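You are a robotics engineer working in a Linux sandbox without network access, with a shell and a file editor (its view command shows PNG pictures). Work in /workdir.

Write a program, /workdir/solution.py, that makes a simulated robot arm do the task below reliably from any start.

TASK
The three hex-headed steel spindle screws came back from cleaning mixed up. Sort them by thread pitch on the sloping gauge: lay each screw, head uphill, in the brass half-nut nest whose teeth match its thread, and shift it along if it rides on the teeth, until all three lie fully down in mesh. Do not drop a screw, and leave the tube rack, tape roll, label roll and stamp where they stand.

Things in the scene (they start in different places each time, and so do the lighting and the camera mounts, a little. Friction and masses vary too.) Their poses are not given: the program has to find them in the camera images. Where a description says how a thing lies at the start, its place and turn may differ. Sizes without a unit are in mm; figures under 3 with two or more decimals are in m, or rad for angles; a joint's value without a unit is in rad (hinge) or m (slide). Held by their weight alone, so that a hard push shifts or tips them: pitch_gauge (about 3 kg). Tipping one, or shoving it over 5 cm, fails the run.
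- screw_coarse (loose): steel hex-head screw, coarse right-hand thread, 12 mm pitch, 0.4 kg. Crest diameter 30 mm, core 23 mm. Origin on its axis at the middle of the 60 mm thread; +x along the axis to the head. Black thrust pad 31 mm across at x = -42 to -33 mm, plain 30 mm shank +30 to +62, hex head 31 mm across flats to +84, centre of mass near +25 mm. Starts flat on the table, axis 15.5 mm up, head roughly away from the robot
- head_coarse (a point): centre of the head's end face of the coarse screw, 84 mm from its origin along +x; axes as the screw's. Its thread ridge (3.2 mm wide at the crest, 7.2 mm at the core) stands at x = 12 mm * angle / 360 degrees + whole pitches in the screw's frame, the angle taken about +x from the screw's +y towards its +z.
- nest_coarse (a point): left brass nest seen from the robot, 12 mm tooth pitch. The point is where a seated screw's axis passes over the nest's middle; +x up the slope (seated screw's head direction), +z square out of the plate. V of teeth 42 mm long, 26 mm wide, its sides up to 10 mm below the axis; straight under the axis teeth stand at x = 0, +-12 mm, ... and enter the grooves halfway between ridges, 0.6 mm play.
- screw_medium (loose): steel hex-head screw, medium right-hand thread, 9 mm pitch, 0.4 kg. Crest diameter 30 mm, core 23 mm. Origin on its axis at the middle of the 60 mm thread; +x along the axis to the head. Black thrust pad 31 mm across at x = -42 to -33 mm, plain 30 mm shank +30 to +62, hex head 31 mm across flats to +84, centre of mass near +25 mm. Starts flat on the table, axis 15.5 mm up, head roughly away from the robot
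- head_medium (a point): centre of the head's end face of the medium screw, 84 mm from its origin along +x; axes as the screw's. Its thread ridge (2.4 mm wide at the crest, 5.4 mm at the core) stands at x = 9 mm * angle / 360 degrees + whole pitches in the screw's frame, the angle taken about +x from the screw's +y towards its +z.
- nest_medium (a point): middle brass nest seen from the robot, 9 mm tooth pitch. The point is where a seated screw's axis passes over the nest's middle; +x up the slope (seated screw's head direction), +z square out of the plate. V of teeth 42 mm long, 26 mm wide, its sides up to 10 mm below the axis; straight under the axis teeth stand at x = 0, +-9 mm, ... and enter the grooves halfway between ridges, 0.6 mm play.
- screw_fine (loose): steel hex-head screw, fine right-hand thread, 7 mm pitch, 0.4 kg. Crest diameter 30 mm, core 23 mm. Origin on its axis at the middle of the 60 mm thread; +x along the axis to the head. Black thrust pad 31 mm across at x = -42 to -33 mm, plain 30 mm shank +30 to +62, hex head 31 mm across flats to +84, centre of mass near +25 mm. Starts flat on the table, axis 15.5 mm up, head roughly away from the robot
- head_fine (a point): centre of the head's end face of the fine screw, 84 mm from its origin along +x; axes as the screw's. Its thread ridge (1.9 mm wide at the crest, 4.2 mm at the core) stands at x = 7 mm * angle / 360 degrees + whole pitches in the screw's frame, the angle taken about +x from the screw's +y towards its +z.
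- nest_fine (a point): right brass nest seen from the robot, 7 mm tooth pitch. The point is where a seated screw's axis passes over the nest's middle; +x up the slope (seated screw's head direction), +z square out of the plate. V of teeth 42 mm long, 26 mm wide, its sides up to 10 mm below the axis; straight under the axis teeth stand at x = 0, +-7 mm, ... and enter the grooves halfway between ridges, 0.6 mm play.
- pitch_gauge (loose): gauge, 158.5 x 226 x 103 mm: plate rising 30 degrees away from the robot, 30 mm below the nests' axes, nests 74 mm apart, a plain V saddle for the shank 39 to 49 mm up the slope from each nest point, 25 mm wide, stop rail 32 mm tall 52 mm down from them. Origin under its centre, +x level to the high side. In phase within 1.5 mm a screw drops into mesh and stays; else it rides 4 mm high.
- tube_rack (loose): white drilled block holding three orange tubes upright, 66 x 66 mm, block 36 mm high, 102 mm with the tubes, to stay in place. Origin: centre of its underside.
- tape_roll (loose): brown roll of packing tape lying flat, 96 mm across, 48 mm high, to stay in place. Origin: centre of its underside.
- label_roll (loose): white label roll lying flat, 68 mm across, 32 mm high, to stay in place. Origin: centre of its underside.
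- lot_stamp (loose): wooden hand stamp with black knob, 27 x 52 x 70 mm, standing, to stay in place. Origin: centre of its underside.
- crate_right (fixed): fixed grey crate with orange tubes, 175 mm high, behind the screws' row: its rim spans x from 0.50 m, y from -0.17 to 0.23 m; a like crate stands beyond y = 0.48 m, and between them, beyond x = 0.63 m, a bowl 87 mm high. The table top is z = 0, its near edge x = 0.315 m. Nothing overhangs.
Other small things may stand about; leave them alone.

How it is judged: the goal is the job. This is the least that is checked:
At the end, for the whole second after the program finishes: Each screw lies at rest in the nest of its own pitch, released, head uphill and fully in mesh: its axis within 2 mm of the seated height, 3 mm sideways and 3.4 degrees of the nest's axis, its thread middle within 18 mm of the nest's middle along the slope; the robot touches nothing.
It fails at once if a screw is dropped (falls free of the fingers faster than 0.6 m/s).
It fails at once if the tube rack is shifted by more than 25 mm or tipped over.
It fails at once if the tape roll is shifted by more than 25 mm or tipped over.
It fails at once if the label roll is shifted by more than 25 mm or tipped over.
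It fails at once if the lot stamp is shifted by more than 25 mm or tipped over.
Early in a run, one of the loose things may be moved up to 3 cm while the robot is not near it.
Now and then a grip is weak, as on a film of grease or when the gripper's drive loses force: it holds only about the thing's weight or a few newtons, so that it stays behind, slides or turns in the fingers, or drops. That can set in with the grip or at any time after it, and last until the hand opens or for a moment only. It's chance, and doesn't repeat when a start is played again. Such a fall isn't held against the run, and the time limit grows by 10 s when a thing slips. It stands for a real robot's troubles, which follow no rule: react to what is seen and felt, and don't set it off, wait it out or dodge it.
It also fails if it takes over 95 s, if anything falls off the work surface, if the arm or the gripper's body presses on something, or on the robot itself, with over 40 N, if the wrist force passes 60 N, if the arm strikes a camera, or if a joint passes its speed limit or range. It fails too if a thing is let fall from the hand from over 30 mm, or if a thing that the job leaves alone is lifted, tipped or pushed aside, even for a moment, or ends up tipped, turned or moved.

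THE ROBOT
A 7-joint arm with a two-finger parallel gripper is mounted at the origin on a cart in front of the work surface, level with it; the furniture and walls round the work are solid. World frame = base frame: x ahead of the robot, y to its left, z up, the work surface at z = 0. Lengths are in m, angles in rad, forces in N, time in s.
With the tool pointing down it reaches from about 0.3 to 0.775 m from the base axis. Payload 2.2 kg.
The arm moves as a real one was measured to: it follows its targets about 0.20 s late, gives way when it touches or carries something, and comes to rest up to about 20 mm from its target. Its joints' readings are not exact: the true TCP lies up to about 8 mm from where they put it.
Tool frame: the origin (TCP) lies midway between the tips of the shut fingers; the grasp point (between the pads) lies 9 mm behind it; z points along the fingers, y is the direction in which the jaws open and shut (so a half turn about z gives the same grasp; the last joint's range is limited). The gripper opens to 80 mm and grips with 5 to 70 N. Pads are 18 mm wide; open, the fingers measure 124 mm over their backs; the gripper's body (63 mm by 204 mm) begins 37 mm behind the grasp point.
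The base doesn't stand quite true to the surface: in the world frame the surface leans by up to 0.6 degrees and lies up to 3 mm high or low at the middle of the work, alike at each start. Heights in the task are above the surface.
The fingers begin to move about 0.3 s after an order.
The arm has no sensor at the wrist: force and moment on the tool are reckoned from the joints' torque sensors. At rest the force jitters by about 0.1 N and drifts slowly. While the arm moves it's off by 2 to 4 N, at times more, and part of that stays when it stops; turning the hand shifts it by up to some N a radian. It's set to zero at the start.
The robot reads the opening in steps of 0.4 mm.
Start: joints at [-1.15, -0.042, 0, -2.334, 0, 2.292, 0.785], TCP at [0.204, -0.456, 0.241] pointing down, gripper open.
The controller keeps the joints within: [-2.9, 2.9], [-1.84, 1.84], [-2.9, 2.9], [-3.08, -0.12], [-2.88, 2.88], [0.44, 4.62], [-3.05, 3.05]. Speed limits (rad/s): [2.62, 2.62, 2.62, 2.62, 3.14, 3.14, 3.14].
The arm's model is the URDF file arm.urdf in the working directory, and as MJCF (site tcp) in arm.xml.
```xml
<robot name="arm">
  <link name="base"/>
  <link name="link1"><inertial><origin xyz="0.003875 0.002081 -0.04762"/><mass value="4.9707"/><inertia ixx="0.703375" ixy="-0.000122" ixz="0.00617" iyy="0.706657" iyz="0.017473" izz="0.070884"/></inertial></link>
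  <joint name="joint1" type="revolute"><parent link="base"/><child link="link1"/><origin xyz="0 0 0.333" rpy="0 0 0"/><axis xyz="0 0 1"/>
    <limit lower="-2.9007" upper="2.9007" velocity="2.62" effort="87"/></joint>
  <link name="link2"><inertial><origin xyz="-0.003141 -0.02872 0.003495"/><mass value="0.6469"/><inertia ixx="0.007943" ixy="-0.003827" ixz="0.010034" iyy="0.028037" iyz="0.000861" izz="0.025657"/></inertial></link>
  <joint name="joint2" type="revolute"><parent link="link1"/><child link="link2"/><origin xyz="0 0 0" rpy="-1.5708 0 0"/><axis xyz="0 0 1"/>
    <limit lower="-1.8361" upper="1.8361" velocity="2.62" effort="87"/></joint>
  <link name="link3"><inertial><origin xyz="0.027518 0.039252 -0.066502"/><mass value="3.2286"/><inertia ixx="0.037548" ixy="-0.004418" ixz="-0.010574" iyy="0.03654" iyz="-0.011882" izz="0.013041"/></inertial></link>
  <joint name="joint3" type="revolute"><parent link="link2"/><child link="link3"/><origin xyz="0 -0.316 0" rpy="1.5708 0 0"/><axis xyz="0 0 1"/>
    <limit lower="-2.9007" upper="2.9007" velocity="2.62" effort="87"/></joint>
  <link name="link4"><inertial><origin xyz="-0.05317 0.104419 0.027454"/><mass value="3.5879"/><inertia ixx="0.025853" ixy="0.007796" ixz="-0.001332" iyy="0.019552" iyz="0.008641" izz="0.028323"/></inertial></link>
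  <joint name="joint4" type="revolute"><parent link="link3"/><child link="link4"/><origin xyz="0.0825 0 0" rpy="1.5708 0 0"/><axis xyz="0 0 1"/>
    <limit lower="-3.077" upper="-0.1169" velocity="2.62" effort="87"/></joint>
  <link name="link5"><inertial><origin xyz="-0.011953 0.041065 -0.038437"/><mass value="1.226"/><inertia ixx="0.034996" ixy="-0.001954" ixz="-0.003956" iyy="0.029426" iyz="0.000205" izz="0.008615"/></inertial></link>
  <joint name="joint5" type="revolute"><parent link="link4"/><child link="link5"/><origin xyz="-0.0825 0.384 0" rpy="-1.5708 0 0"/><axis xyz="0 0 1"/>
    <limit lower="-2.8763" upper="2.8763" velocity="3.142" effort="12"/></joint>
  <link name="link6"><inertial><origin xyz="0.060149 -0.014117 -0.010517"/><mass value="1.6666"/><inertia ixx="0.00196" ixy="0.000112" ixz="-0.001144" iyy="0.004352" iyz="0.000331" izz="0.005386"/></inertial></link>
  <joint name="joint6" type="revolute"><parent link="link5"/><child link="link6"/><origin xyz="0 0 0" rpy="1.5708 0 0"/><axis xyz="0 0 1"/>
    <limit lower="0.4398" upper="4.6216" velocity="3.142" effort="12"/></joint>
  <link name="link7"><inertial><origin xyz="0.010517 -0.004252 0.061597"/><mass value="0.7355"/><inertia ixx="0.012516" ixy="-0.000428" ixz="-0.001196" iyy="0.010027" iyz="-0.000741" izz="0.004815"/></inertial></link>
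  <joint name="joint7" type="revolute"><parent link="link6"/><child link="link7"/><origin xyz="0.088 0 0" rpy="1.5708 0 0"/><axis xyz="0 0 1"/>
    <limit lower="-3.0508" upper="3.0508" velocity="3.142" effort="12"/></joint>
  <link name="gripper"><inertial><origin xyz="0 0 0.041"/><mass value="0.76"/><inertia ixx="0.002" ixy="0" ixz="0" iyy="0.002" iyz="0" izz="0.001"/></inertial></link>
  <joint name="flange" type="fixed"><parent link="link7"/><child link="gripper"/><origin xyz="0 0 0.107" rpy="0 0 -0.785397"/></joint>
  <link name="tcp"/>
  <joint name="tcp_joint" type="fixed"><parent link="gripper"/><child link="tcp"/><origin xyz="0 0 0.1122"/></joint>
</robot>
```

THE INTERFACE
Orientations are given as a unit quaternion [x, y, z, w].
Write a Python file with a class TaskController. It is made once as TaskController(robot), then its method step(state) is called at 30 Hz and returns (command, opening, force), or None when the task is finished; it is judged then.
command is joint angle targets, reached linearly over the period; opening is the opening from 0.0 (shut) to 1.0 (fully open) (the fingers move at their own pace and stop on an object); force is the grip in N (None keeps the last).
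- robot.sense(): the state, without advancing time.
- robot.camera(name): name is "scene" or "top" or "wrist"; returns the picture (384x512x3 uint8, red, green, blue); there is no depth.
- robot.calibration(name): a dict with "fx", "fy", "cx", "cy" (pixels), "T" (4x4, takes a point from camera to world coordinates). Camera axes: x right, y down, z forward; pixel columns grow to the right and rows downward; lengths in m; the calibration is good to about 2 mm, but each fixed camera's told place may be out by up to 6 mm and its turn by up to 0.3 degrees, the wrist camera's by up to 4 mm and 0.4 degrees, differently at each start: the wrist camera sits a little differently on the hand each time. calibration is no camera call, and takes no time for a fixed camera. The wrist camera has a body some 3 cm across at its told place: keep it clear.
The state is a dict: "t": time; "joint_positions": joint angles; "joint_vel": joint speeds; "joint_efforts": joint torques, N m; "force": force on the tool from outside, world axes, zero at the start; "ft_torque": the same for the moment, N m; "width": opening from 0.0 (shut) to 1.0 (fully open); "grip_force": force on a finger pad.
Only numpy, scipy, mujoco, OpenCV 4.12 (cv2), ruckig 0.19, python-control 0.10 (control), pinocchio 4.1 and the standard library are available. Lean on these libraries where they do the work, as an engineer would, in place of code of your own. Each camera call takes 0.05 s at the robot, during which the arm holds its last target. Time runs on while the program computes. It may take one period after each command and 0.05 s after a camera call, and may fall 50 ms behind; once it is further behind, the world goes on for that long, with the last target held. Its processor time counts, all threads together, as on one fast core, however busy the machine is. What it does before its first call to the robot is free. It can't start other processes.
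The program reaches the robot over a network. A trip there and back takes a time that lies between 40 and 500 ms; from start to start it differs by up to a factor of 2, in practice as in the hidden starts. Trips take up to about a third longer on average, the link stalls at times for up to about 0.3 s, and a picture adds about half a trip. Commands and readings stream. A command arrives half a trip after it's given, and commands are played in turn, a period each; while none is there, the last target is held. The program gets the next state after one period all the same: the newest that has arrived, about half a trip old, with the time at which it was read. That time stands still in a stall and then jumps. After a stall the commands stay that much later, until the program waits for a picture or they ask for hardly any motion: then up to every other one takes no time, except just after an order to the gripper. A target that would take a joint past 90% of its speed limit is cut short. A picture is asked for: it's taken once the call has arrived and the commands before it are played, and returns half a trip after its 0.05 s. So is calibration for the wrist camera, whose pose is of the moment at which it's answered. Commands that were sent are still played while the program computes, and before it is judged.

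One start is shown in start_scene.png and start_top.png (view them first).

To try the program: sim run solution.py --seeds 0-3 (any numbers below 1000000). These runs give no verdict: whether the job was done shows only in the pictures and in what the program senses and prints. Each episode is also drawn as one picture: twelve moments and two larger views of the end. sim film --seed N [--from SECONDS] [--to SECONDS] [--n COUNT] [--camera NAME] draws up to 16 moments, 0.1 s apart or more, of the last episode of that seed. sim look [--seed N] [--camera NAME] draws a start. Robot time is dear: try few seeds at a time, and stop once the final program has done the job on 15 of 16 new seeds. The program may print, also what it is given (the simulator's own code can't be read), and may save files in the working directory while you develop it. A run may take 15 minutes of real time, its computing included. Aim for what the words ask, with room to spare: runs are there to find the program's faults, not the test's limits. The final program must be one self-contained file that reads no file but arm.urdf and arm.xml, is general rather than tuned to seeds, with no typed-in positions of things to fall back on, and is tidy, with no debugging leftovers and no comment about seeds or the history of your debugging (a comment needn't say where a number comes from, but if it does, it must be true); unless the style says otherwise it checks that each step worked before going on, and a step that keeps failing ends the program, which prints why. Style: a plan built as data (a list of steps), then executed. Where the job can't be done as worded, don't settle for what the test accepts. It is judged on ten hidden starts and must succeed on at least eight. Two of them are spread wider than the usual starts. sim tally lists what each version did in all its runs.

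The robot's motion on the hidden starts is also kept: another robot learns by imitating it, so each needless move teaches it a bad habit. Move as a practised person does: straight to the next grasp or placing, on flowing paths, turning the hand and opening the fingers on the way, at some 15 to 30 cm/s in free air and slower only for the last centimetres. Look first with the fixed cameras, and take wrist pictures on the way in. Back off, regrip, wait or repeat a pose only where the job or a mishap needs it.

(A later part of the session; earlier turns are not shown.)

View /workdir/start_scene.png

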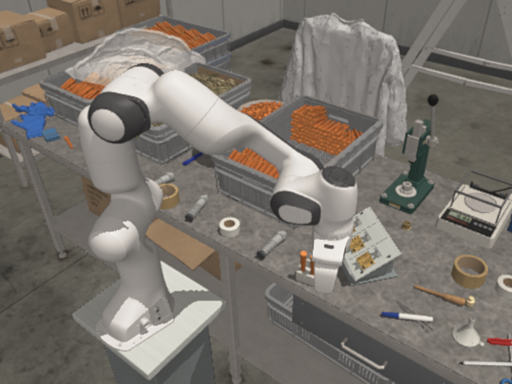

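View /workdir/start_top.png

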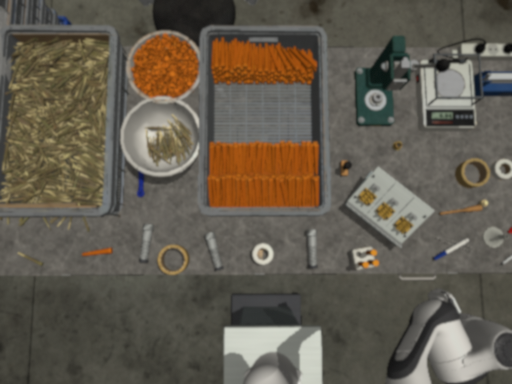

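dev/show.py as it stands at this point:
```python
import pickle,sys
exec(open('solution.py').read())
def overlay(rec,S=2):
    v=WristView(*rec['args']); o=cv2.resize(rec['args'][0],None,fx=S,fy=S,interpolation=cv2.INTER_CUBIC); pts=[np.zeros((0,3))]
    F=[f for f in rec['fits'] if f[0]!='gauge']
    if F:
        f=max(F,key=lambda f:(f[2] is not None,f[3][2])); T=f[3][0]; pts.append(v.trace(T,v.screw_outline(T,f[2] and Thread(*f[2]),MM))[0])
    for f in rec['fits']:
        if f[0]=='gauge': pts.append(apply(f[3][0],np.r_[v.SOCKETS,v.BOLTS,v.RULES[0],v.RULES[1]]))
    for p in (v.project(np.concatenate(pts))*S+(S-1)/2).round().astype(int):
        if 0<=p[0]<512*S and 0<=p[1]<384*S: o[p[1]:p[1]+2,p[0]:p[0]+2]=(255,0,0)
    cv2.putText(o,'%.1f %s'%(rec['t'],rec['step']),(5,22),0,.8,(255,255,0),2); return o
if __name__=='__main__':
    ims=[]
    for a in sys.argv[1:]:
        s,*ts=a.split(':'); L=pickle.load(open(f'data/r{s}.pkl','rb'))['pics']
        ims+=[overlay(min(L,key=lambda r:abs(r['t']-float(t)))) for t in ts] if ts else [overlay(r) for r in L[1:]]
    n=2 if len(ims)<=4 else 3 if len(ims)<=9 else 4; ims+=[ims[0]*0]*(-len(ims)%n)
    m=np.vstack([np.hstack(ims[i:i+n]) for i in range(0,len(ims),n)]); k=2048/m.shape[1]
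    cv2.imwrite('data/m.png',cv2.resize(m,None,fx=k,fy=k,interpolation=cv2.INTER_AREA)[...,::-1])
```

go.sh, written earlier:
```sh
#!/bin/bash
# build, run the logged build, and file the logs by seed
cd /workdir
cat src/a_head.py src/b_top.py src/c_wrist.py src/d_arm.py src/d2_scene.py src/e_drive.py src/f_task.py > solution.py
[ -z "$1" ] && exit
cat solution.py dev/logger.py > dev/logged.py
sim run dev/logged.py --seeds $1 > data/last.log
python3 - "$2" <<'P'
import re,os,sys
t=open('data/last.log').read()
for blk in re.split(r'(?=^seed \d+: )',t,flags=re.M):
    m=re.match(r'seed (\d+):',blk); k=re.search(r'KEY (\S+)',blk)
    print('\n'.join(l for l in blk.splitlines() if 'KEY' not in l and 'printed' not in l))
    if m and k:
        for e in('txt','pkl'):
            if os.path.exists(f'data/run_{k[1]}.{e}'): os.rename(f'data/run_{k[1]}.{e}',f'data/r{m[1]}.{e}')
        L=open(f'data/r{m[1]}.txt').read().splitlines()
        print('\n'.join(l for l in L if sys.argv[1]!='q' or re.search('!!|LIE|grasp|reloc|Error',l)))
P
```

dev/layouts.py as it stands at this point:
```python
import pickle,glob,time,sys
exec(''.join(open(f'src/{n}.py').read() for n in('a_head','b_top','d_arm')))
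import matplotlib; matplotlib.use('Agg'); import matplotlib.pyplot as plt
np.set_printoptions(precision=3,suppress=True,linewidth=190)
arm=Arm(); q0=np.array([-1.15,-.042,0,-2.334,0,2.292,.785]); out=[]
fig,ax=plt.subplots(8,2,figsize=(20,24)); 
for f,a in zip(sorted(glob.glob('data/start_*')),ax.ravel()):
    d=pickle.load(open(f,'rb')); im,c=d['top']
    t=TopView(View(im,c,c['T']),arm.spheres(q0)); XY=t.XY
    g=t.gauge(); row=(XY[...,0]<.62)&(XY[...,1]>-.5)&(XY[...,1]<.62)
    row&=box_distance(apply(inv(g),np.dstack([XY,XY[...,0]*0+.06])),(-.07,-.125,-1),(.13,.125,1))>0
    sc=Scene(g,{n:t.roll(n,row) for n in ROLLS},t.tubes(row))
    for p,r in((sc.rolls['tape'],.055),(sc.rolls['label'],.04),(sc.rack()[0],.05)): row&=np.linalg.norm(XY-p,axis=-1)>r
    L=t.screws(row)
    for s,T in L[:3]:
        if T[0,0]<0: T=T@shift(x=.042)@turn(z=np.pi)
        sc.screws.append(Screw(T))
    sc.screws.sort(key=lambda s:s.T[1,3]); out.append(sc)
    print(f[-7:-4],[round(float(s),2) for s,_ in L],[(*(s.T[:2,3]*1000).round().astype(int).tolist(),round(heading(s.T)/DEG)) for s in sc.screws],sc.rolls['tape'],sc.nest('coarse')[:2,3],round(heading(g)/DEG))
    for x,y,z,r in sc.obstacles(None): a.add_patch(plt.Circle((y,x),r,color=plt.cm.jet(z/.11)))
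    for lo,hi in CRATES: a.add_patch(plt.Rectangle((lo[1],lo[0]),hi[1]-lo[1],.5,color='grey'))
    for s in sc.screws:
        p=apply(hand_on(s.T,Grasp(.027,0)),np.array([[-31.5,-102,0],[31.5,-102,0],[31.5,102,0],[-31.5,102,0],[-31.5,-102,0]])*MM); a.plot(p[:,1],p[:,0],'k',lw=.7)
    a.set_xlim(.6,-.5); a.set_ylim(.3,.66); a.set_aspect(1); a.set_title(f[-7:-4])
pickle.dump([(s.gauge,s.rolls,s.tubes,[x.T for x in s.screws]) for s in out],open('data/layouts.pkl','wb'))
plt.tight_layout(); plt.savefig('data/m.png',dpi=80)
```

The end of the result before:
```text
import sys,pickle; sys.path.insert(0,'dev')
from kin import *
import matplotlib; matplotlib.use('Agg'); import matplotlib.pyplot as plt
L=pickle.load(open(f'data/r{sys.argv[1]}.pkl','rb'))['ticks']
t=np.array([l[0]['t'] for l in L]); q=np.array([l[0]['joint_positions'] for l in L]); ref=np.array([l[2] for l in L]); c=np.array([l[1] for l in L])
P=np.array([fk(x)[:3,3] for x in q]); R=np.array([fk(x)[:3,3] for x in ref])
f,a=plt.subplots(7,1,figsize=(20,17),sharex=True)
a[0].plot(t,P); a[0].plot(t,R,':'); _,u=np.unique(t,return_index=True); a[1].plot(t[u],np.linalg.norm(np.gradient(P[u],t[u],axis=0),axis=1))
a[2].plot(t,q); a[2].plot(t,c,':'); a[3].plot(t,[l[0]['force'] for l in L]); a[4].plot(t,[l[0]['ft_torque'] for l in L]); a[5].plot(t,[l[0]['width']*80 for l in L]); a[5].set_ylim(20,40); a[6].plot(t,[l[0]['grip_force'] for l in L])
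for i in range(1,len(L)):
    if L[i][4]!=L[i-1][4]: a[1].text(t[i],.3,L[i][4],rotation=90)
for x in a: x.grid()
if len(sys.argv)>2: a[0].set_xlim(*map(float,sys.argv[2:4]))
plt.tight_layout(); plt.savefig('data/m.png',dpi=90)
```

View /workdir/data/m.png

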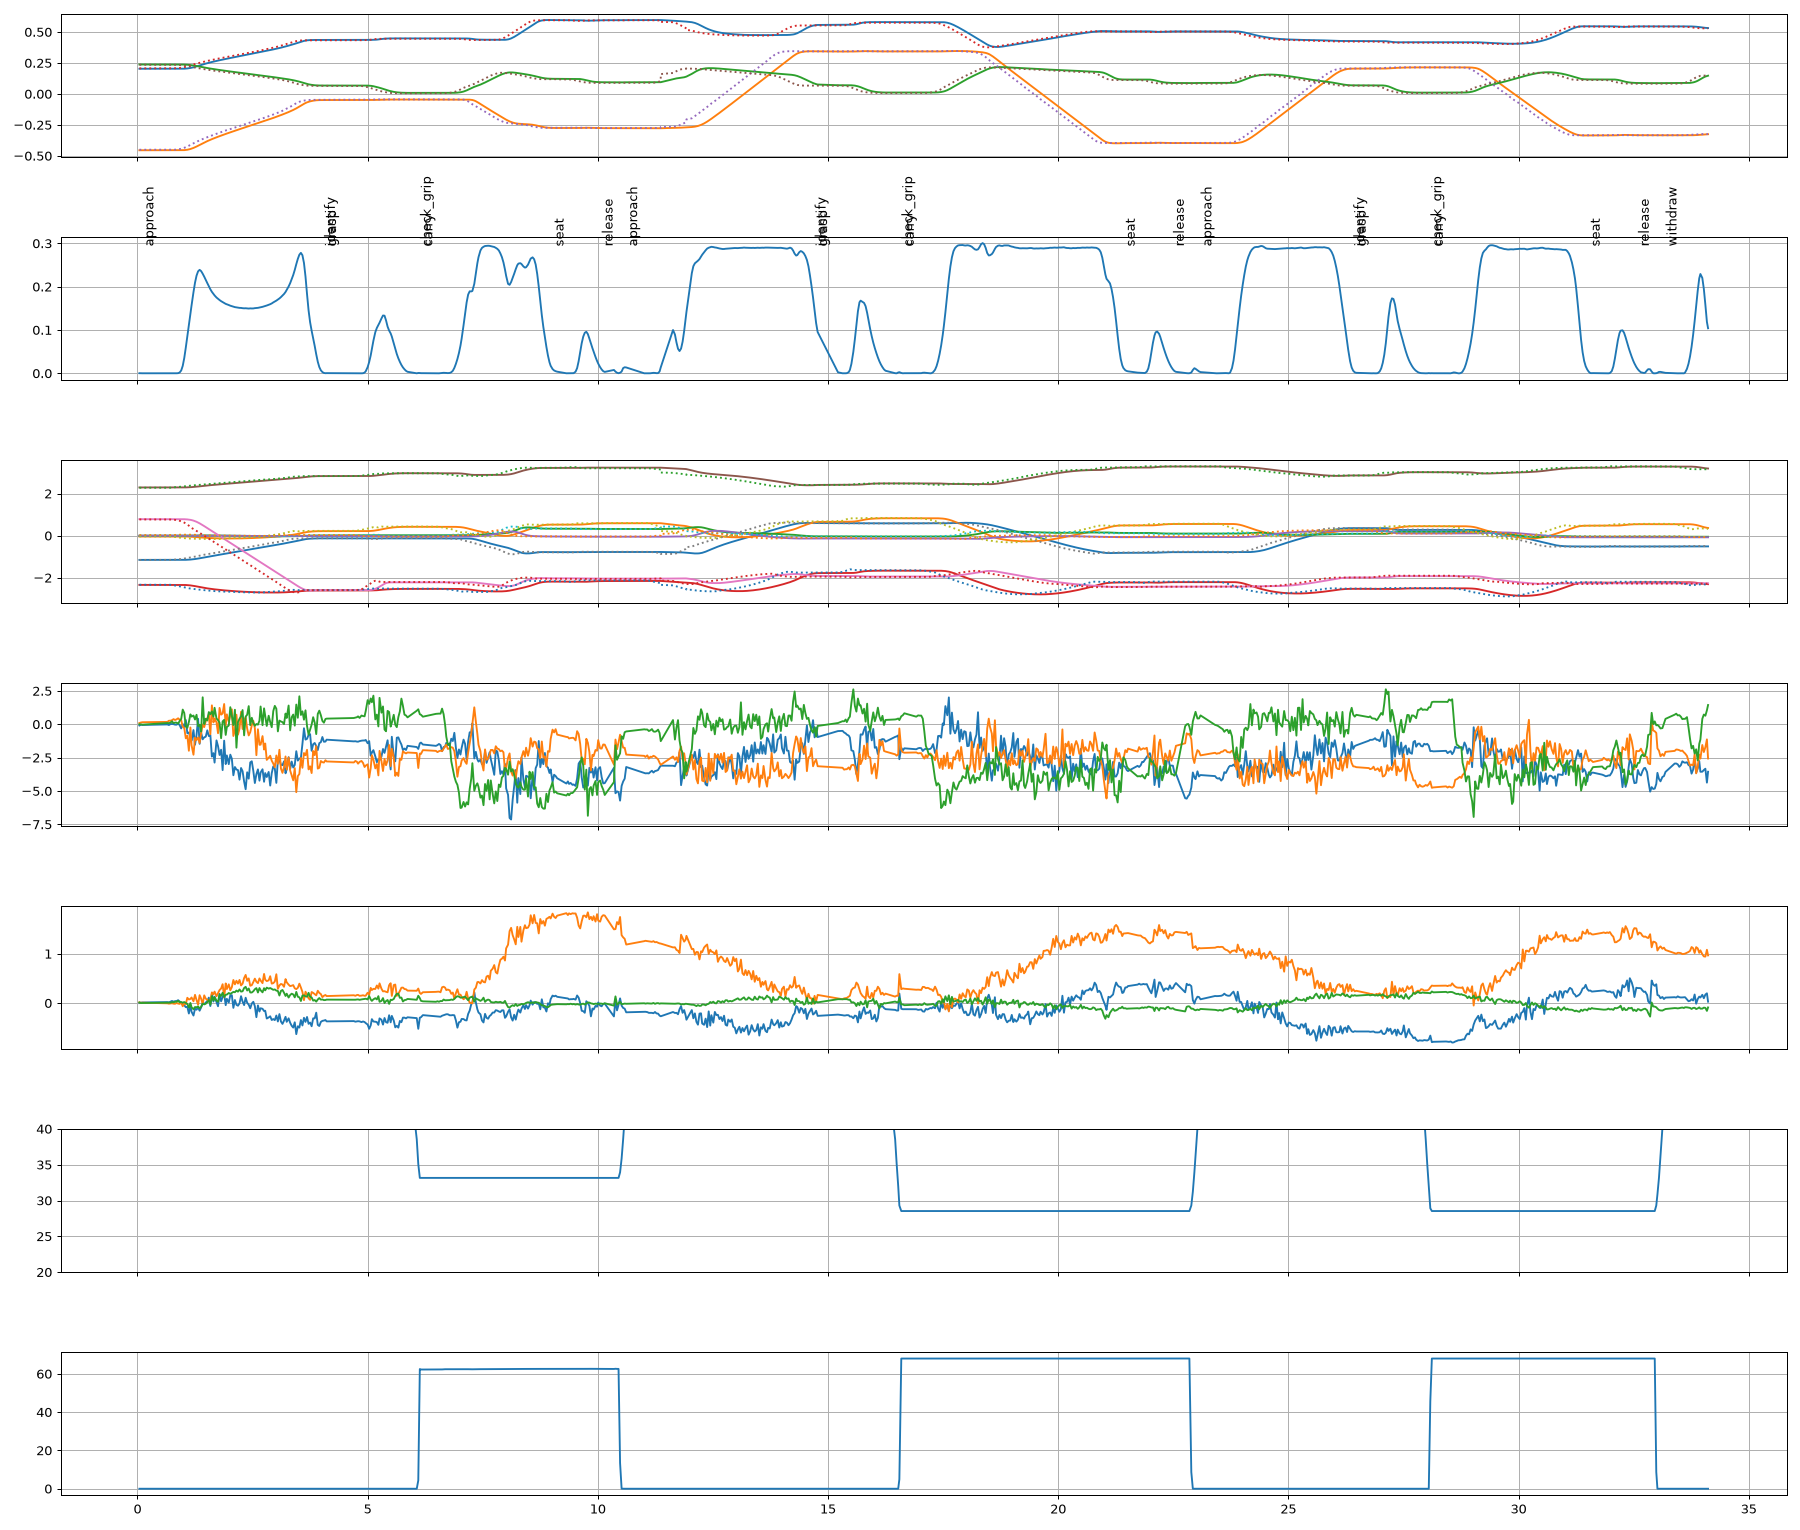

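```bash
cd /workdir && cat > dev/inject.py <<'E'

# ---- fault injection (development only)
_Logged=TaskController
_mesh=mesh_shift
class TaskController(_Logged):
    weak=False; count=Counter(); last=None; t0=0; fired=set()
    def meshing_pose(s):
        T=super().meshing_pose()
        return shift(*PHASE.get(len(s.scene.seats()),0)*THREADS[s.screw.kind].pitch*s.scene.gauge[:3,0])@T
    def step(s,st):
        r=super().step(st)
        if r is None: return r
        if STEP[0]!=s.last: s.last=STEP[0]; s.t0=st['t']
        key=(len(s.scene.seats()) if s.scene else 0,STEP[0])
        if key in WEAK and key not in s.fired and st['t']-s.t0>WEAK[key][0]: s.fired.add(key); s.weak=WEAK[key]; P('   INJECT',st['t'],key)
        if s.weak:
            if r[1]>.1: s.weak=False
            elif s.weak[1]: return r[0],r[1],s.weak[1]
            else:
                s.n=getattr(s,'n',0)+1
                if s.n>9: s.n=0; s.weak=False
                return r[0],.55,r[2]
        return r
E
cat > dev/inj.sh <<'E'
#!/bin/bash
cd /workdir; cp dev/logger.py /tmp/logger.bak; (echo "$2"; cat dev/inject.py) >> dev/logger.py; dev/go.sh $1 $3; cp /tmp/logger.bak dev/logger.py
E
chmod +x dev/inj.sh; dev/inj.sh 8 "PHASE={0:.5,1:.5,2:.5}; WEAK={}"; dev/inj.sh 12 "PHASE={}; WEAK={(0,'carry'):(1.6,5),(1,'seat'):(0.1,5),(2,'carry'):(2.2,0)}"
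```

```text

seed 8: ran (30.94 s, 1.13 s of it while the program computed)
  peaks (forces smoothed over 0.04 s; joint_speed as a share of its limit): {'wrist_N': 6.35, 'joint_speed': 0.73}
seed 8 drawn, picture: /workdir/pics/film_35_8.png
1 run
  0.0 survey w 79.8 F 0 
  0.2 approach w 79.8 F 0 
  3.8 identify w 50.1 F 0 
     find d [20.   7.2 -0.  -0.  -0.4 -2.2] cpu 0.02
     fit_thread 12 sup 0.96 thr 0.82 roll -3 cpu 0.01
     fit_thread 9 sup 0.77 thr 0.39 roll 166 cpu 0.01
     fit_thread 7 sup 0.75 thr 0.34 roll 58 cpu 0.01
  4.2 make_room w 50.1 F 0 
     reloc None cpu 0.14
  4.2 grasp w 50.1 F 0 ((72, 18, 9, 0), 'coarse', array([420.1, 119.3]))
  6.5 check_grip w 34.3 F 68 
     fit_held 12 sup 0.96 thr 0.82 d [ 0.1  0.5 -0.3  2.2  0.8 -1.6] cpu 0.01
  6.7 carry w 33.9 F 68 
  9.8 seat w 33.9 F 68 
     fit_held 12 sup 0.94 thr 0.81 d [ 0.  -0.3 -0.5 -0.1 -4.3  0.3] cpu 0.04
     gauge NONE cpu 0.02
!! 10.1 s, step seat: gauge not seen
 10.1 find_gauge w 33.9 F 68 
 13.4 carry w 34.3 F 68 
 16.4 seat w 33.9 F 68 
     fit_held 12 sup 0.94 thr 0.80 d [ 0.   0.1  0.2 -1.1 -0.2  0.2] cpu 0.01
     gauge NONE cpu 0.02
!! 16.6 s, step seat: gauge not seen
 16.6 find_gauge w 33.9 F 68 
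 19.9 carry w 34.3 F 68 
 22.9 seat w 33.9 F 68 
     fit_held 12 sup 0.94 thr 0.80 d [-0.1 -0.  -0.  -1.5 -0.4  0.4] cpu 0.01
     gauge NONE cpu 0.02
!! 23.1 s, step seat: gauge not seen
 23.1 find_gauge w 33.9 F 68 
 26.3 carry w 34.3 F 68 
 29.4 seat w 33.9 F 68 
     fit_held 12 sup 0.91 thr 0.81 d [-0.  -0.  -0.  -0.3 -0.1  0.1] cpu 0.01
     gauge NONE cpu 0.02
!! 29.6 s, step seat: gauge not seen
!! Giving up at step seat: gauge not seen.

seed 12: ran (67.02 s, 5.28 s of it while the program computed)
  peaks (forces smoothed over 0.04 s; joint_speed as a share of its limit): {'wrist_N': 6.68, 'joint_speed': 0.52}
seed 12 drawn, picture: /workdir/pics/film_36_12.png
1 run
  0.0 survey w 79.8 F 0 
  0.2 approach w 79.8 F 0 
  4.7 identify w 50.1 F 0 
     find d [ 1.9 -3.8 -0.1 -0.  -0.3 -2.6] cpu 0.04
     fit_thread 12 sup 0.91 thr 0.70 roll -13 cpu 0.01
     fit_thread 9 sup 0.73 thr 0.32 roll -155 cpu 0.01
     fit_thread 7 sup 0.77 thr 0.32 roll 148 cpu 0.01
  5.0 make_room w 50.1 F 0 
     reloc ((7, 0, 0, -6), array([510. , 345.3]), 5, 0.012) cpu 0.23
  8.3 let_go w 27.8 F 68 
!! 8.9 s, step make_room: screw moved
  8.9 approach w 42.4 F 0 
 10.3 identify w 50.1 F 0 
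     find d [-1.3 -0.1 -0.1 -0.   0.   0.8] cpu 0.02
     fit_thread 12 sup 0.88 thr 0.70 roll -7 cpu 0.01
     fit_thread 9 sup 0.65 thr 0.17 roll -131 cpu 0.01
     fit_thread 7 sup 0.65 thr 0.11 roll 148 cpu 0.01
 10.6 make_room w 50.1 F 0 
 10.6 grasp w 50.1 F 0 ((39, -12, -18, -6), 'coarse', array([508.6, 345.1]))
 12.4 check_grip w 33.2 F 61 
     fit_held 12 sup 0.85 thr 0.70 d [-0.  -0.3 -1.2  0.9 -1.9  1.3] cpu 0.01
 12.7 carry w 32.8 F 62 
   INJECT 14.1 (0, 'carry')
!! 14.6 s, step carry: screw slipped
 14.6 check_hold w 29.7 F 5 
     fit_thread 12 sup 0.22 thr 0.10 roll 3 cpu 0.01
     fit_held 12 sup 0.88 thr 0.78 d [ -5.8   0.8   5.8  -5.5 -38.3  17.7] cpu 0.20
!! 14.9 s, step check_hold: poor hold
 14.9 put_down w 29.7 F 5 
 17.7 let_go w 29.7 F 5 
 18.2 approach w 43.6 F 0 
 19.6 identify w 50.1 F 0 
     find d [ 5.8 -2.2 -0.1 -0.   0.   0.7] cpu 0.02
     fit_thread 12 sup 0.82 thr 0.71 roll -2 cpu 0.01
     fit_thread 9 sup 0.60 thr 0.19 roll -153 cpu 0.01
     fit_thread 7 sup 0.57 thr 0.12 roll -52 cpu 0.01
 19.8 make_room w 50.1 F 0 
 19.8 grasp w 50.1 F 0 ((39, -12, -18, -6), 'coarse', array([495.5, 357.1]))
 21.5 check_grip w 32.8 F 62 
     fit_held 12 sup 0.86 thr 0.70 d [ 0.6 -0.4 -1.2 -0.  -1.7  1.8] cpu 0.01
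 21.8 carry w 32.8 F 62 
 26.0 seat w 32.8 F 63 
     fit_held 12 sup 0.88 thr 0.87 d [-0.2 -0.1  0.2 -2.4  0.2 -0.4] cpu 0.01
     gauge [ 5.1 -2.9 -3.2  0.3  0.   0.3] cpu 0.02
 27.1 release w 32.8 F 63 
     LIE felt coarse True [-2.9  0.  -1.3] ang [0. 0.] phase err -0.3
     fit_held 12 sup 0.88 thr 0.87 d [ 0.7 -0.2  0.3 -2.   0.  -0.3] cpu 0.01
     gauge [-0.1  0.   0.   0.   0.  -0. ] cpu 0.01
     LIE seen coarse True [-3.1  0.2 -1.7] ang [-0.3  0.6] phase err -0.7
 27.8 approach w 49.7 F 0 
 29.9 identify w 50.1 F 0 
     find d [41.5 -2.7  0.   0.   0.  -2.1] cpu 0.02
     fit_thread 9 sup 0.63 thr 0.61 roll -75 cpu 0.01
     fit_thread 7 sup 0.64 thr 0.57 roll 157 cpu 0.01
 30.2 make_room w 50.1 F 0 
 30.2 grasp w 50.1 F 0 ((27, 0, 0, 6), 'medium', array([417.1, -96.9]))
 31.8 check_grip w 33.2 F 60 
     fit_thread 9 sup 0.51 thr 0.56 roll -68 cpu 0.01
     fit_held 9 sup 0.52 thr 0.57 d [ 0.1  0.1 -2.8 -5.3 -2.7  0. ] cpu 0.24
!! 32.0 s, step check_grip: no grip
 32.0 let_go w 32.4 F 68 
 32.8 approach w 45.1 F 0 
 33.6 identify w 50.1 F 0 
     find d [ 1.   0.2 -0.  -0.  -0.   0.1] cpu 0.02
     fit_thread 9 sup 0.56 thr 0.53 roll -30 cpu 0.01
     fit_thread 7 sup 0.49 thr 0.39 roll 99 cpu 0.01
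!! 33.9 s, step identify: screw not seen
 33.9 find_screw w 50.1 F 0 
 36.4 approach w 50.1 F 0 
 38.6 identify w 50.1 F 0 
     find d [ 4.7 -2.  -0.  -0.  -0.1 -0.2] cpu 0.02
     fit_thread 9 sup 0.92 thr 0.65 roll -23 cpu 0.01
     fit_thread 7 sup 0.74 thr 0.26 roll -150 cpu 0.01
     find d [-4.7  2.  -0.  -0.  -0.   0.1] cpu 0.02
     fit_thread 9 sup 0.62 thr 0.62 roll 4 cpu 0.01
     fit_thread 7 sup 0.60 thr 0.61 roll 166 cpu 0.01
 38.8 make_room w 50.1 F 0 
 38.8 grasp w 50.1 F 0 ((27, 0, 0, 0), 'medium', array([383.9, -87.1]))
 40.2 check_grip w 28.5 F 68 
     fit_held 9 sup 0.91 thr 0.65 d [ 0.1  0.5 -0.2 -1.6 -0.1  0. ] cpu 0.01
 40.5 carry w 28.5 F 68 
 43.2 seat w 28.5 F 68 
     fit_held 9 sup 0.91 thr 0.76 d [ 0.1 -0.1 -0.   0.1 -0.1  0.1] cpu 0.01
     gauge [ 0.7 -0.4  0.  -0.3 -0.1 -0.1] cpu 0.02
   INJECT 43.4167 (1, 'seat')
 44.2 release w 29.7 F 5 
     LIE felt medium True [-2.9  0.3 -0.9] ang [-0.  0.] phase err 0.0
     fit_held 9 sup 0.95 thr 0.87 d [ 0.7  0.3  0.9 -1.5 -0.3  0.2] cpu 0.00
     gauge [-0.4  0.1 -0.4 -0.1  0.1  0. ] cpu 0.00
     LIE seen medium True [-3.2  0.3 -1.7] ang [-0.2  0.4] phase err -0.3
 44.9 approach w 49.7 F 0 
 48.3 identify w 50.1 F 0 
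     find d [ 3.3 -4.2 -0.  -0.  -0.2 -3. ] cpu 0.02
     fit_thread 7 sup 0.91 thr 0.62 roll -8 cpu 0.01
 48.5 make_room w 50.1 F 0 
 48.5 grasp w 50.1 F 0 ((7, 18, 0, 0), 'fine', array([490.9, 264.3]))
 50.5 check_grip w 27.8 F 68 
     fit_held 7 sup 0.86 thr 0.70 d [-0.7  0.1 -1.4 -0.4 -1.2  0.6] cpu 0.07
 50.7 carry w 27.8 F 68 
   INJECT 52.8083 (2, 'carry')
!! 53.6 s, step carry: screw slipped
 53.6 check_hold w 41.3 F 0 
!! 53.8 s, step check_hold: screw fell
 53.8 let_go w 20.1 F 0 
 53.8 find_screw w 20.1 F 0 
 56.5 approach w 50.1 F 0 
 58.8 identify w 50.1 F 0 
     find d [10.9 -3.  -0.  -0.  -0.4 -1. ] cpu 0.02
     fit_thread 7 sup 0.90 thr 0.56 roll -91 cpu 0.01
     find d [-11.3   3.2   0.1  -0.    0.   -0.2] cpu 0.02
     fit_thread 7 sup 0.61 thr 0.60 roll -102 cpu 0.01
 59.0 make_room w 50.1 F 0 
 59.0 grasp w 50.1 F 0 ((27, 0, 0, 0), 'fine', array([ 344.5, -142.7]))
 60.4 check_grip w 28.9 F 42 
     fit_held 7 sup 0.88 thr 0.69 d [ 0.   0.4 -0.4 -8.6 -0.3 -0.2] cpu 0.05
 60.6 carry w 28.5 F 68 
 63.0 seat w 28.5 F 68 
     fit_held 7 sup 0.88 thr 0.91 d [ 0.   0.1  0.5 -0.4 -0.   0. ] cpu 0.01
     gauge [ 0.4 -0.1  0.   0.1 -0.  -0. ] cpu 0.02
 64.0 release w 28.5 F 68 
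     LIE felt fine True [ 3.7 -0.2 -1.2] ang [0.  0.1] phase err 0.1
     fit_held 7 sup 0.90 thr 0.88 d [ 1.   0.7 -0.1 -2.4 -0.4  0.2] cpu 0.07
     gauge [-0.2  0.2 -0.5  0.1  0.   0.1] cpu 0.01
     LIE seen fine True [ 3.1  0.1 -0.7] ang [-0.3  0.6] phase err -0.6
 64.8 withdraw w 49.7 F 0 
!! All three screws lie in mesh.
```

```bash
cd /workdir && cp data/r8.pkl data/v5_8.pkl; cp data/r12.pkl data/v5_12.pkl; python3 dev/show.py 8:6.7:10.1 12:30.2:32.0
```

View /workdir/data/m.png

View /workdir/pics/film_36_12.png

View /workdir/pics/film_35_8.png

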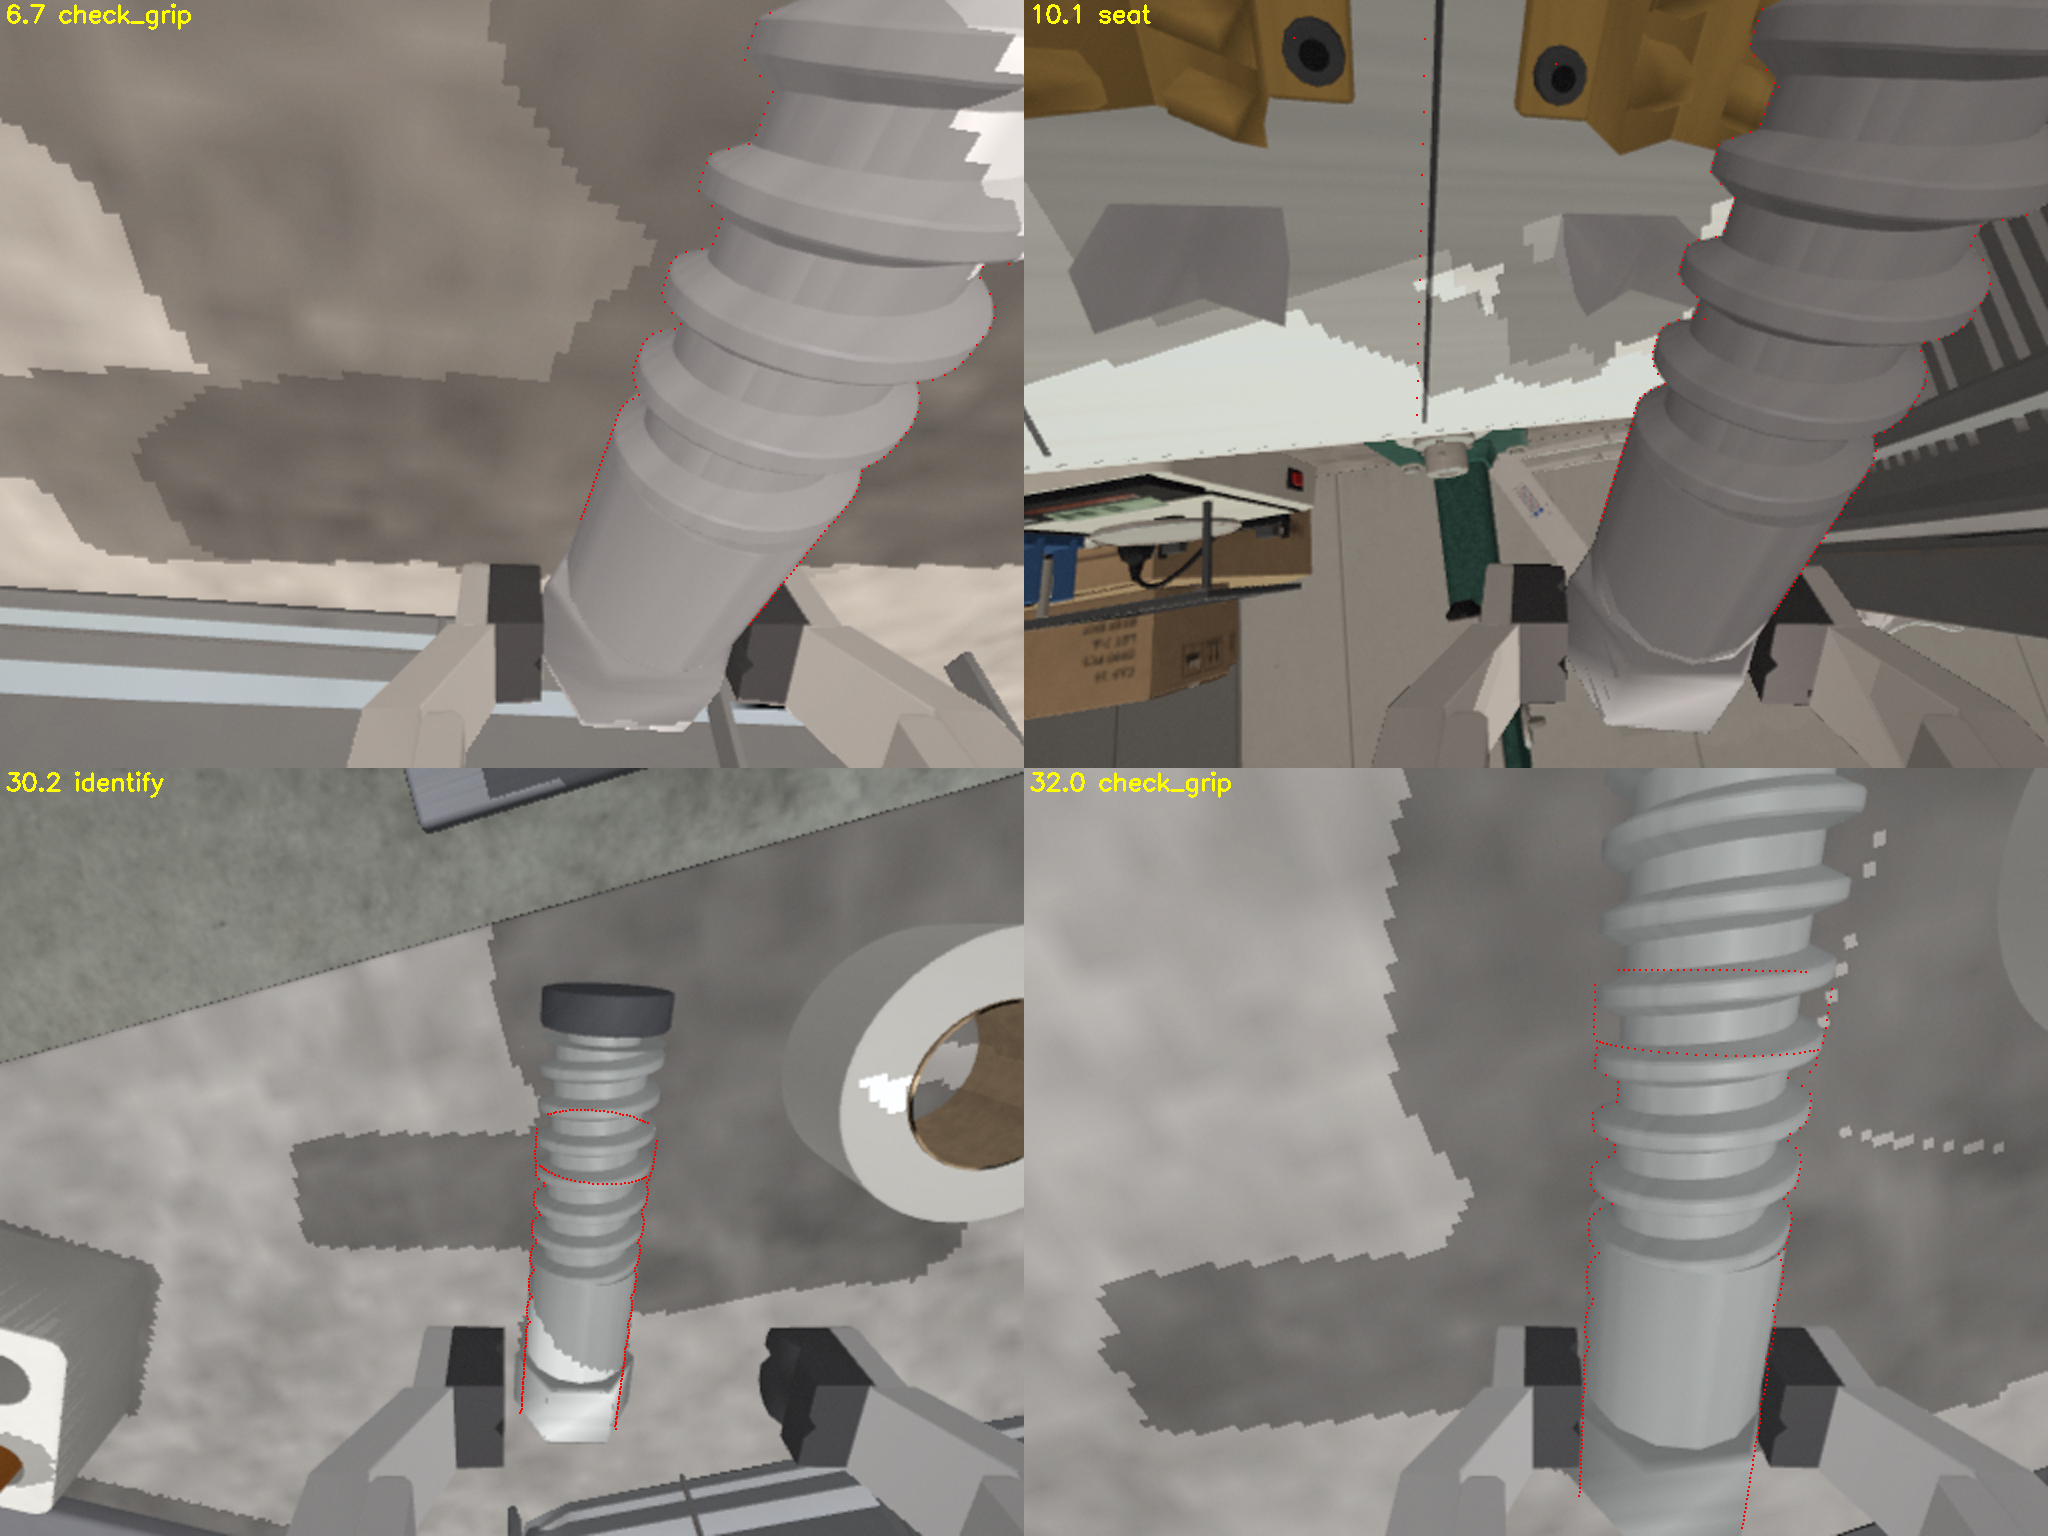

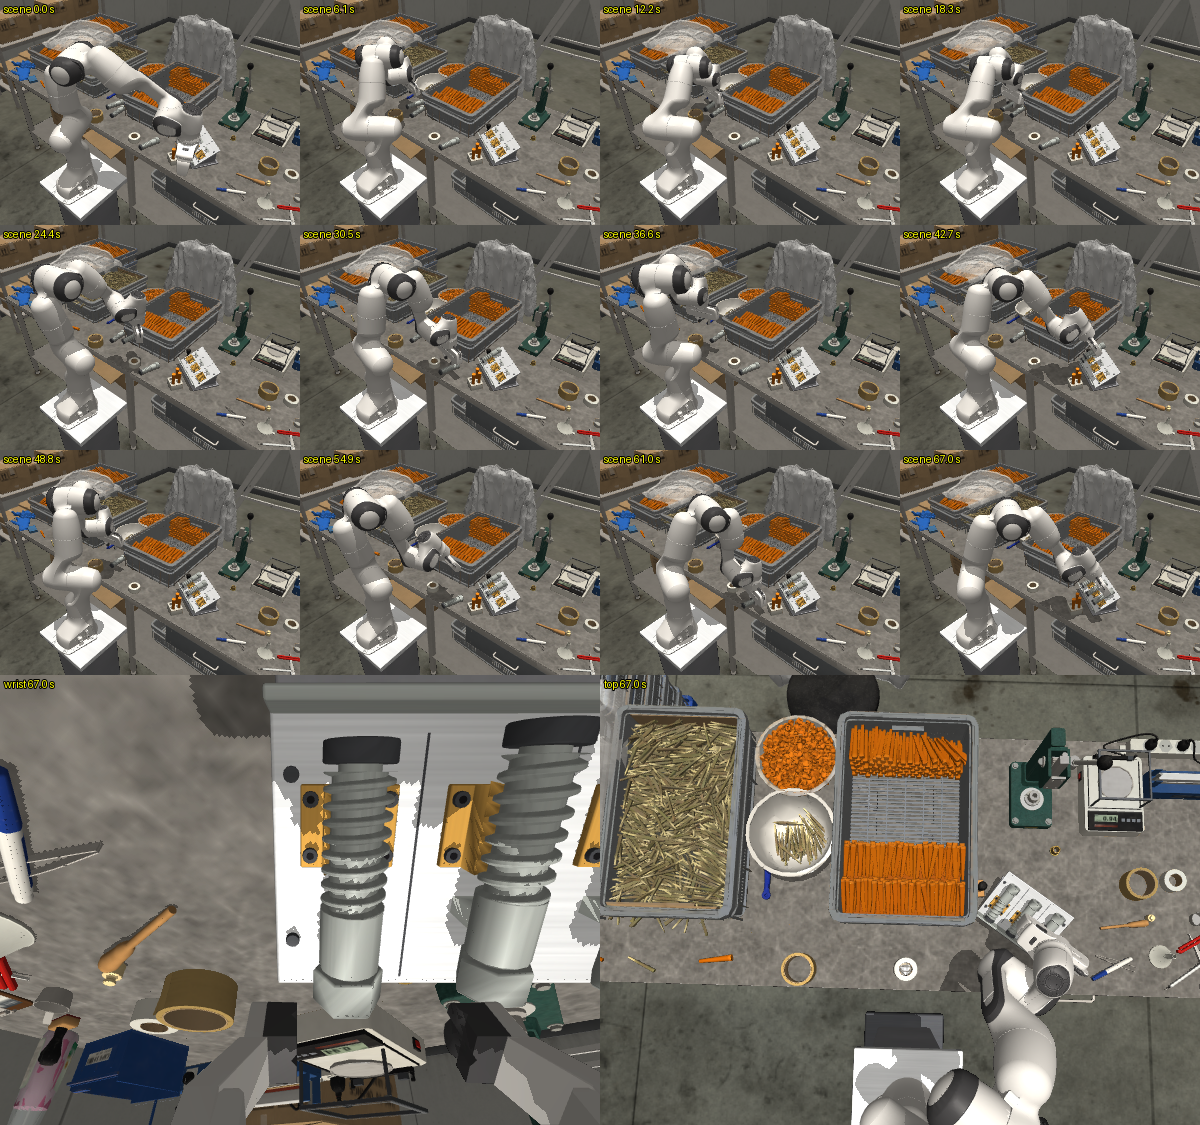

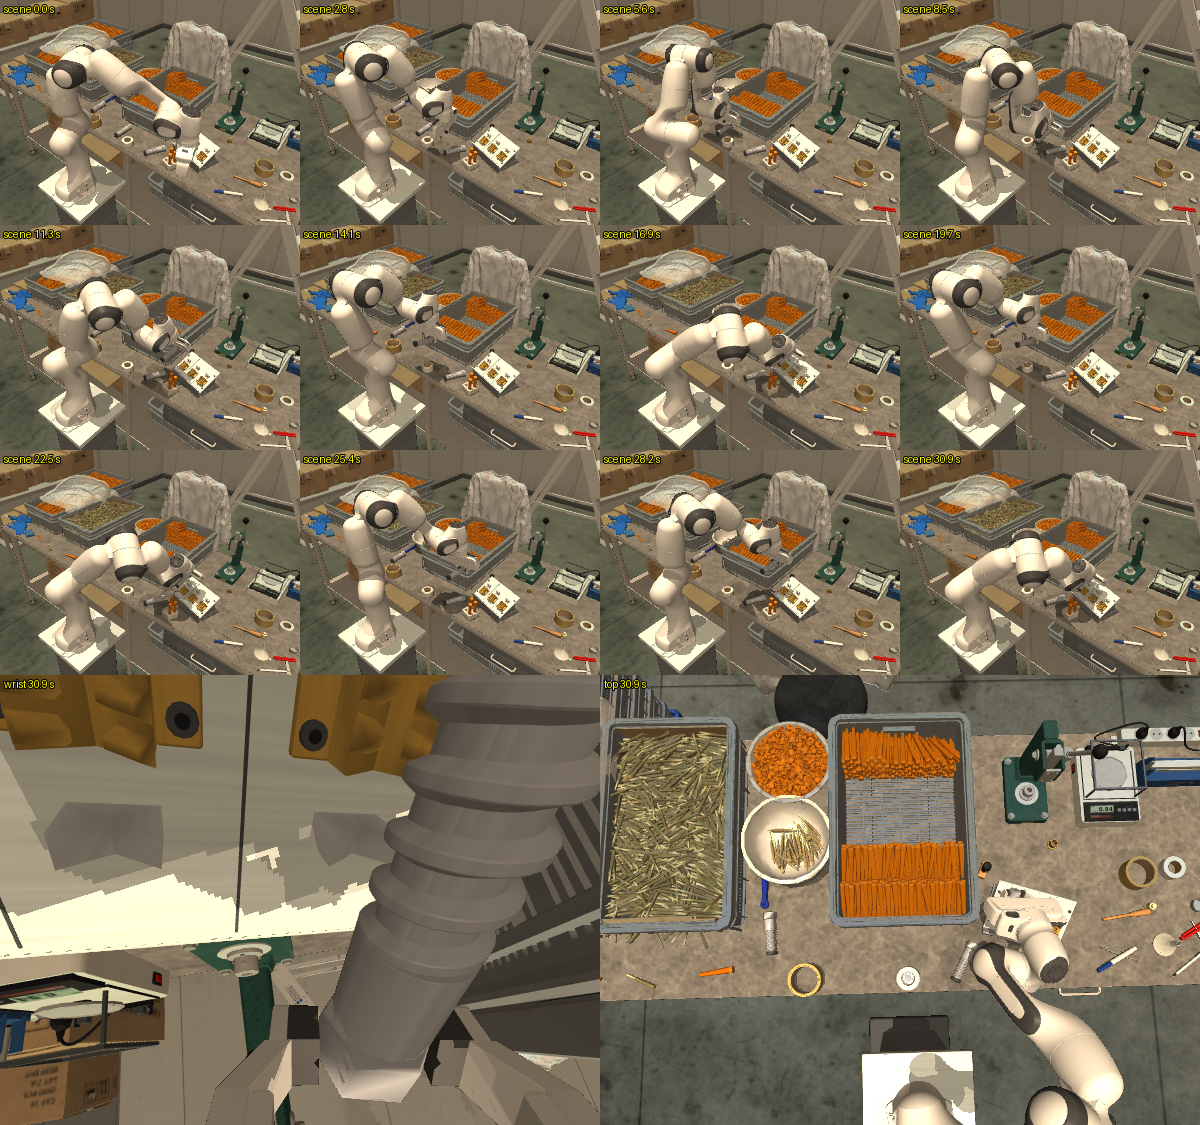

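```bash
cd /workdir && cat dev/t_plan.py dev/layouts.py; cat > dev/t_n2.py <<'E'
import pickle,sys
exec(open('solution.py').read()); np.set_printoptions(precision=0,suppress=True,linewidth=200)
arm=Arm(); Ls=pickle.load(open('data/layouts.pkl','rb')); print(type(Ls),type(Ls[0]), list(Ls[0]) if isinstance(Ls[0],dict) else len(Ls[0]))
E
python3 dev/t_n2.py
```

```text
import pickle,glob,time,sys
exec(''.join(open(f'src/{n}.py').read() for n in('a_head','b_top','c_wrist','d_arm','d2_scene')))
np.set_printoptions(precision=2,suppress=True,linewidth=190)
arm=Arm(); q0=np.array([-1.15,-.042,0,-2.334,0,2.292,.785]); pt=time.process_time
G=lambda g:None if g is None else (round(g.along*1000),*[round(x/DEG) for x in g[1:]])
def rep(P,tr,held=None):
    ps=np.array([arm.fk(q) for q in tr]); gp=np.array([P.room.gaps(T,None if held is None else T@held,j) for T,j in zip(ps,tr)]); gp[:,P.room.nests]=1
    return ' [%d:%d@%.1f z%.2f T%.1f a%.0f v%.1f]'%(gp.min(0).argmin(),gp.min()*1000,gp.min(1).argmin()/len(tr),ps[:,2,3].max(),len(tr)/30,np.abs(np.diff(tr,2,axis=0)).max()*900,np.abs(np.diff(tr,axis=0)).max()*30)
for k,(g,rolls,tubes,Ts) in enumerate(pickle.load(open('data/layouts.pkl','rb'))):
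    print(k)
    for i,T in enumerate(Ts):
        s=Screw(T); sc=Scene(g,rolls,tubes,screws=[s,Screw(None,'medium',np.eye(4))]+([Screw(Ts[2])] if i==1 else []))
        P=Planner(arm,sc,s); c,gr=P.grasp(limit=2.5)
        if gr is None: gr=P.grasp(PULLING_GRASPS)[1]
        V=P.viewpoint(gr); t0=pt(); tr=P.route(q0,V,np.zeros(3),-V[:3,2]*.03); line='  y%5.2f %.2f %s view z%.2f'%(s.T[1,3],c,G(gr),V[2,3])+rep(P,tr)+' %.2f'%(pt()-t0)
        s.kind='coarse'
        for it in range(3):
            t0=pt(); c2,g2=P.grasp(); line+=' | %.2f %s %.2f'%(c2,G(g2),pt()-t0)
            if c2<REGRASP_COST+.7: break
            t0=pt(); r=P.relocation(c2-REGRASP_COST); line+=' reloc %.2f '%(pt()-t0)
            if not r: break
            line+='%s %s %d %d\n        '%(G(r[0]),r[1][:2,3],heading(r[1])/DEG,r[2]*1000); s.T=r[1]
        H=hand_on(s.T,g2)
        if it==0: tr=P.route(tr[-1],H,np.zeros(3),-H[:3,2]*.035,gentle_end=True); line+=rep(P,tr)
        r=P.nest_roll(hold_of(g2))[1]; P2=shift(z=NEST_HOVER)@sc.nest(s.kind)@turn(x=r)@hold_of(g2); t3=pt()
        tr=P.route(arm.posture(H),P2,-H[:3,2]*.05,np.array([0,0,.02]),inv(hold_of(g2)),gentle_start=True)
        print(line+' roll %d'%round(r/DEG)+rep(P,tr,inv(hold_of(g2)))+' %.2f'%(pt()-t3))
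import pickle,glob,time,sys
exec(''.join(open(f'src/{n}.py').read() for n in('a_head','b_top','d_arm')))
import matplotlib; matplotlib.use('Agg'); import matplotlib.pyplot as plt
np.set_printoptions(precision=3,suppress=True,linewidth=190)
arm=Arm(); q0=np.array([-1.15,-.042,0,-2.334,0,2.292,.785]); out=[]
fig,ax=plt.subplots(8,2,figsize=(20,24)); 
for f,a in zip(sorted(glob.glob('data/start_*')),ax.ravel()):
    d=pickle.load(open(f,'rb')); im,c=d['top']
    t=TopView(View(im,c,c['T']),arm.spheres(q0)); XY=t.XY
    g=t.gauge(); row=(XY[...,0]<.62)&(XY[...,1]>-.5)&(XY[...,1]<.62)
    row&=box_distance(apply(inv(g),np.dstack([XY,XY[...,0]*0+.06])),(-.07,-.125,-1),(.13,.125,1))>0
    sc=Scene(g,{n:t.roll(n,row) for n in ROLLS},t.tubes(row))
    for p,r in((sc.rolls['tape'],.055),(sc.rolls['label'],.04),(sc.rack()[0],.05)): row&=np.linalg.norm(XY-p,axis=-1)>r
    L=t.screws(row)
    for s,T in L[:3]:
        if T[0,0]<0: T=T@shift(x=.042)@turn(z=np.pi)
        sc.screws.append(Screw(T))
    sc.screws.sort(key=lambda s:s.T[1,3]); out.append(sc)
    print(f[-7:-4],[round(float(s),2) for s,_ in L],[(*(s.T[:2,3]*1000).round().astype(int).tolist(),round(heading(s.T)/DEG)) for s in sc.screws],sc.rolls['tape'],sc.nest('coarse')[:2,3],round(heading(g)/DEG))
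    for x,y,z,r in sc.obstacles(None): a.add_patch(plt.Circle((y,x),r,color=plt.cm.jet(z/.11)))
    for lo,hi in CRATES: a.add_patch(plt.Rectangle((lo[1],lo[0]),hi[1]-lo[1],.5,color='grey'))
    for s in sc.screws:
        p=apply(hand_on(s.T,Grasp(.027,0)),np.array([[-31.5,-102,0],[31.5,-102,0],[31.5,102,0],[-31.5,102,0],[-31.5,-102,0]])*MM); a.plot(p[:,1],p[:,0],'k',lw=.7)
    a.set_xlim(.6,-.5); a.set_ylim(.3,.66); a.set_aspect(1); a.set_title(f[-7:-4])
pickle.dump([(s.gauge,s.rolls,s.tubes,[x.T for x in s.screws]) for s in out],open('data/layouts.pkl','wb'))
plt.tight_layout(); plt.savefig('data/m.png',dpi=80)
<class 'list'> <class 'tuple'> 4
```

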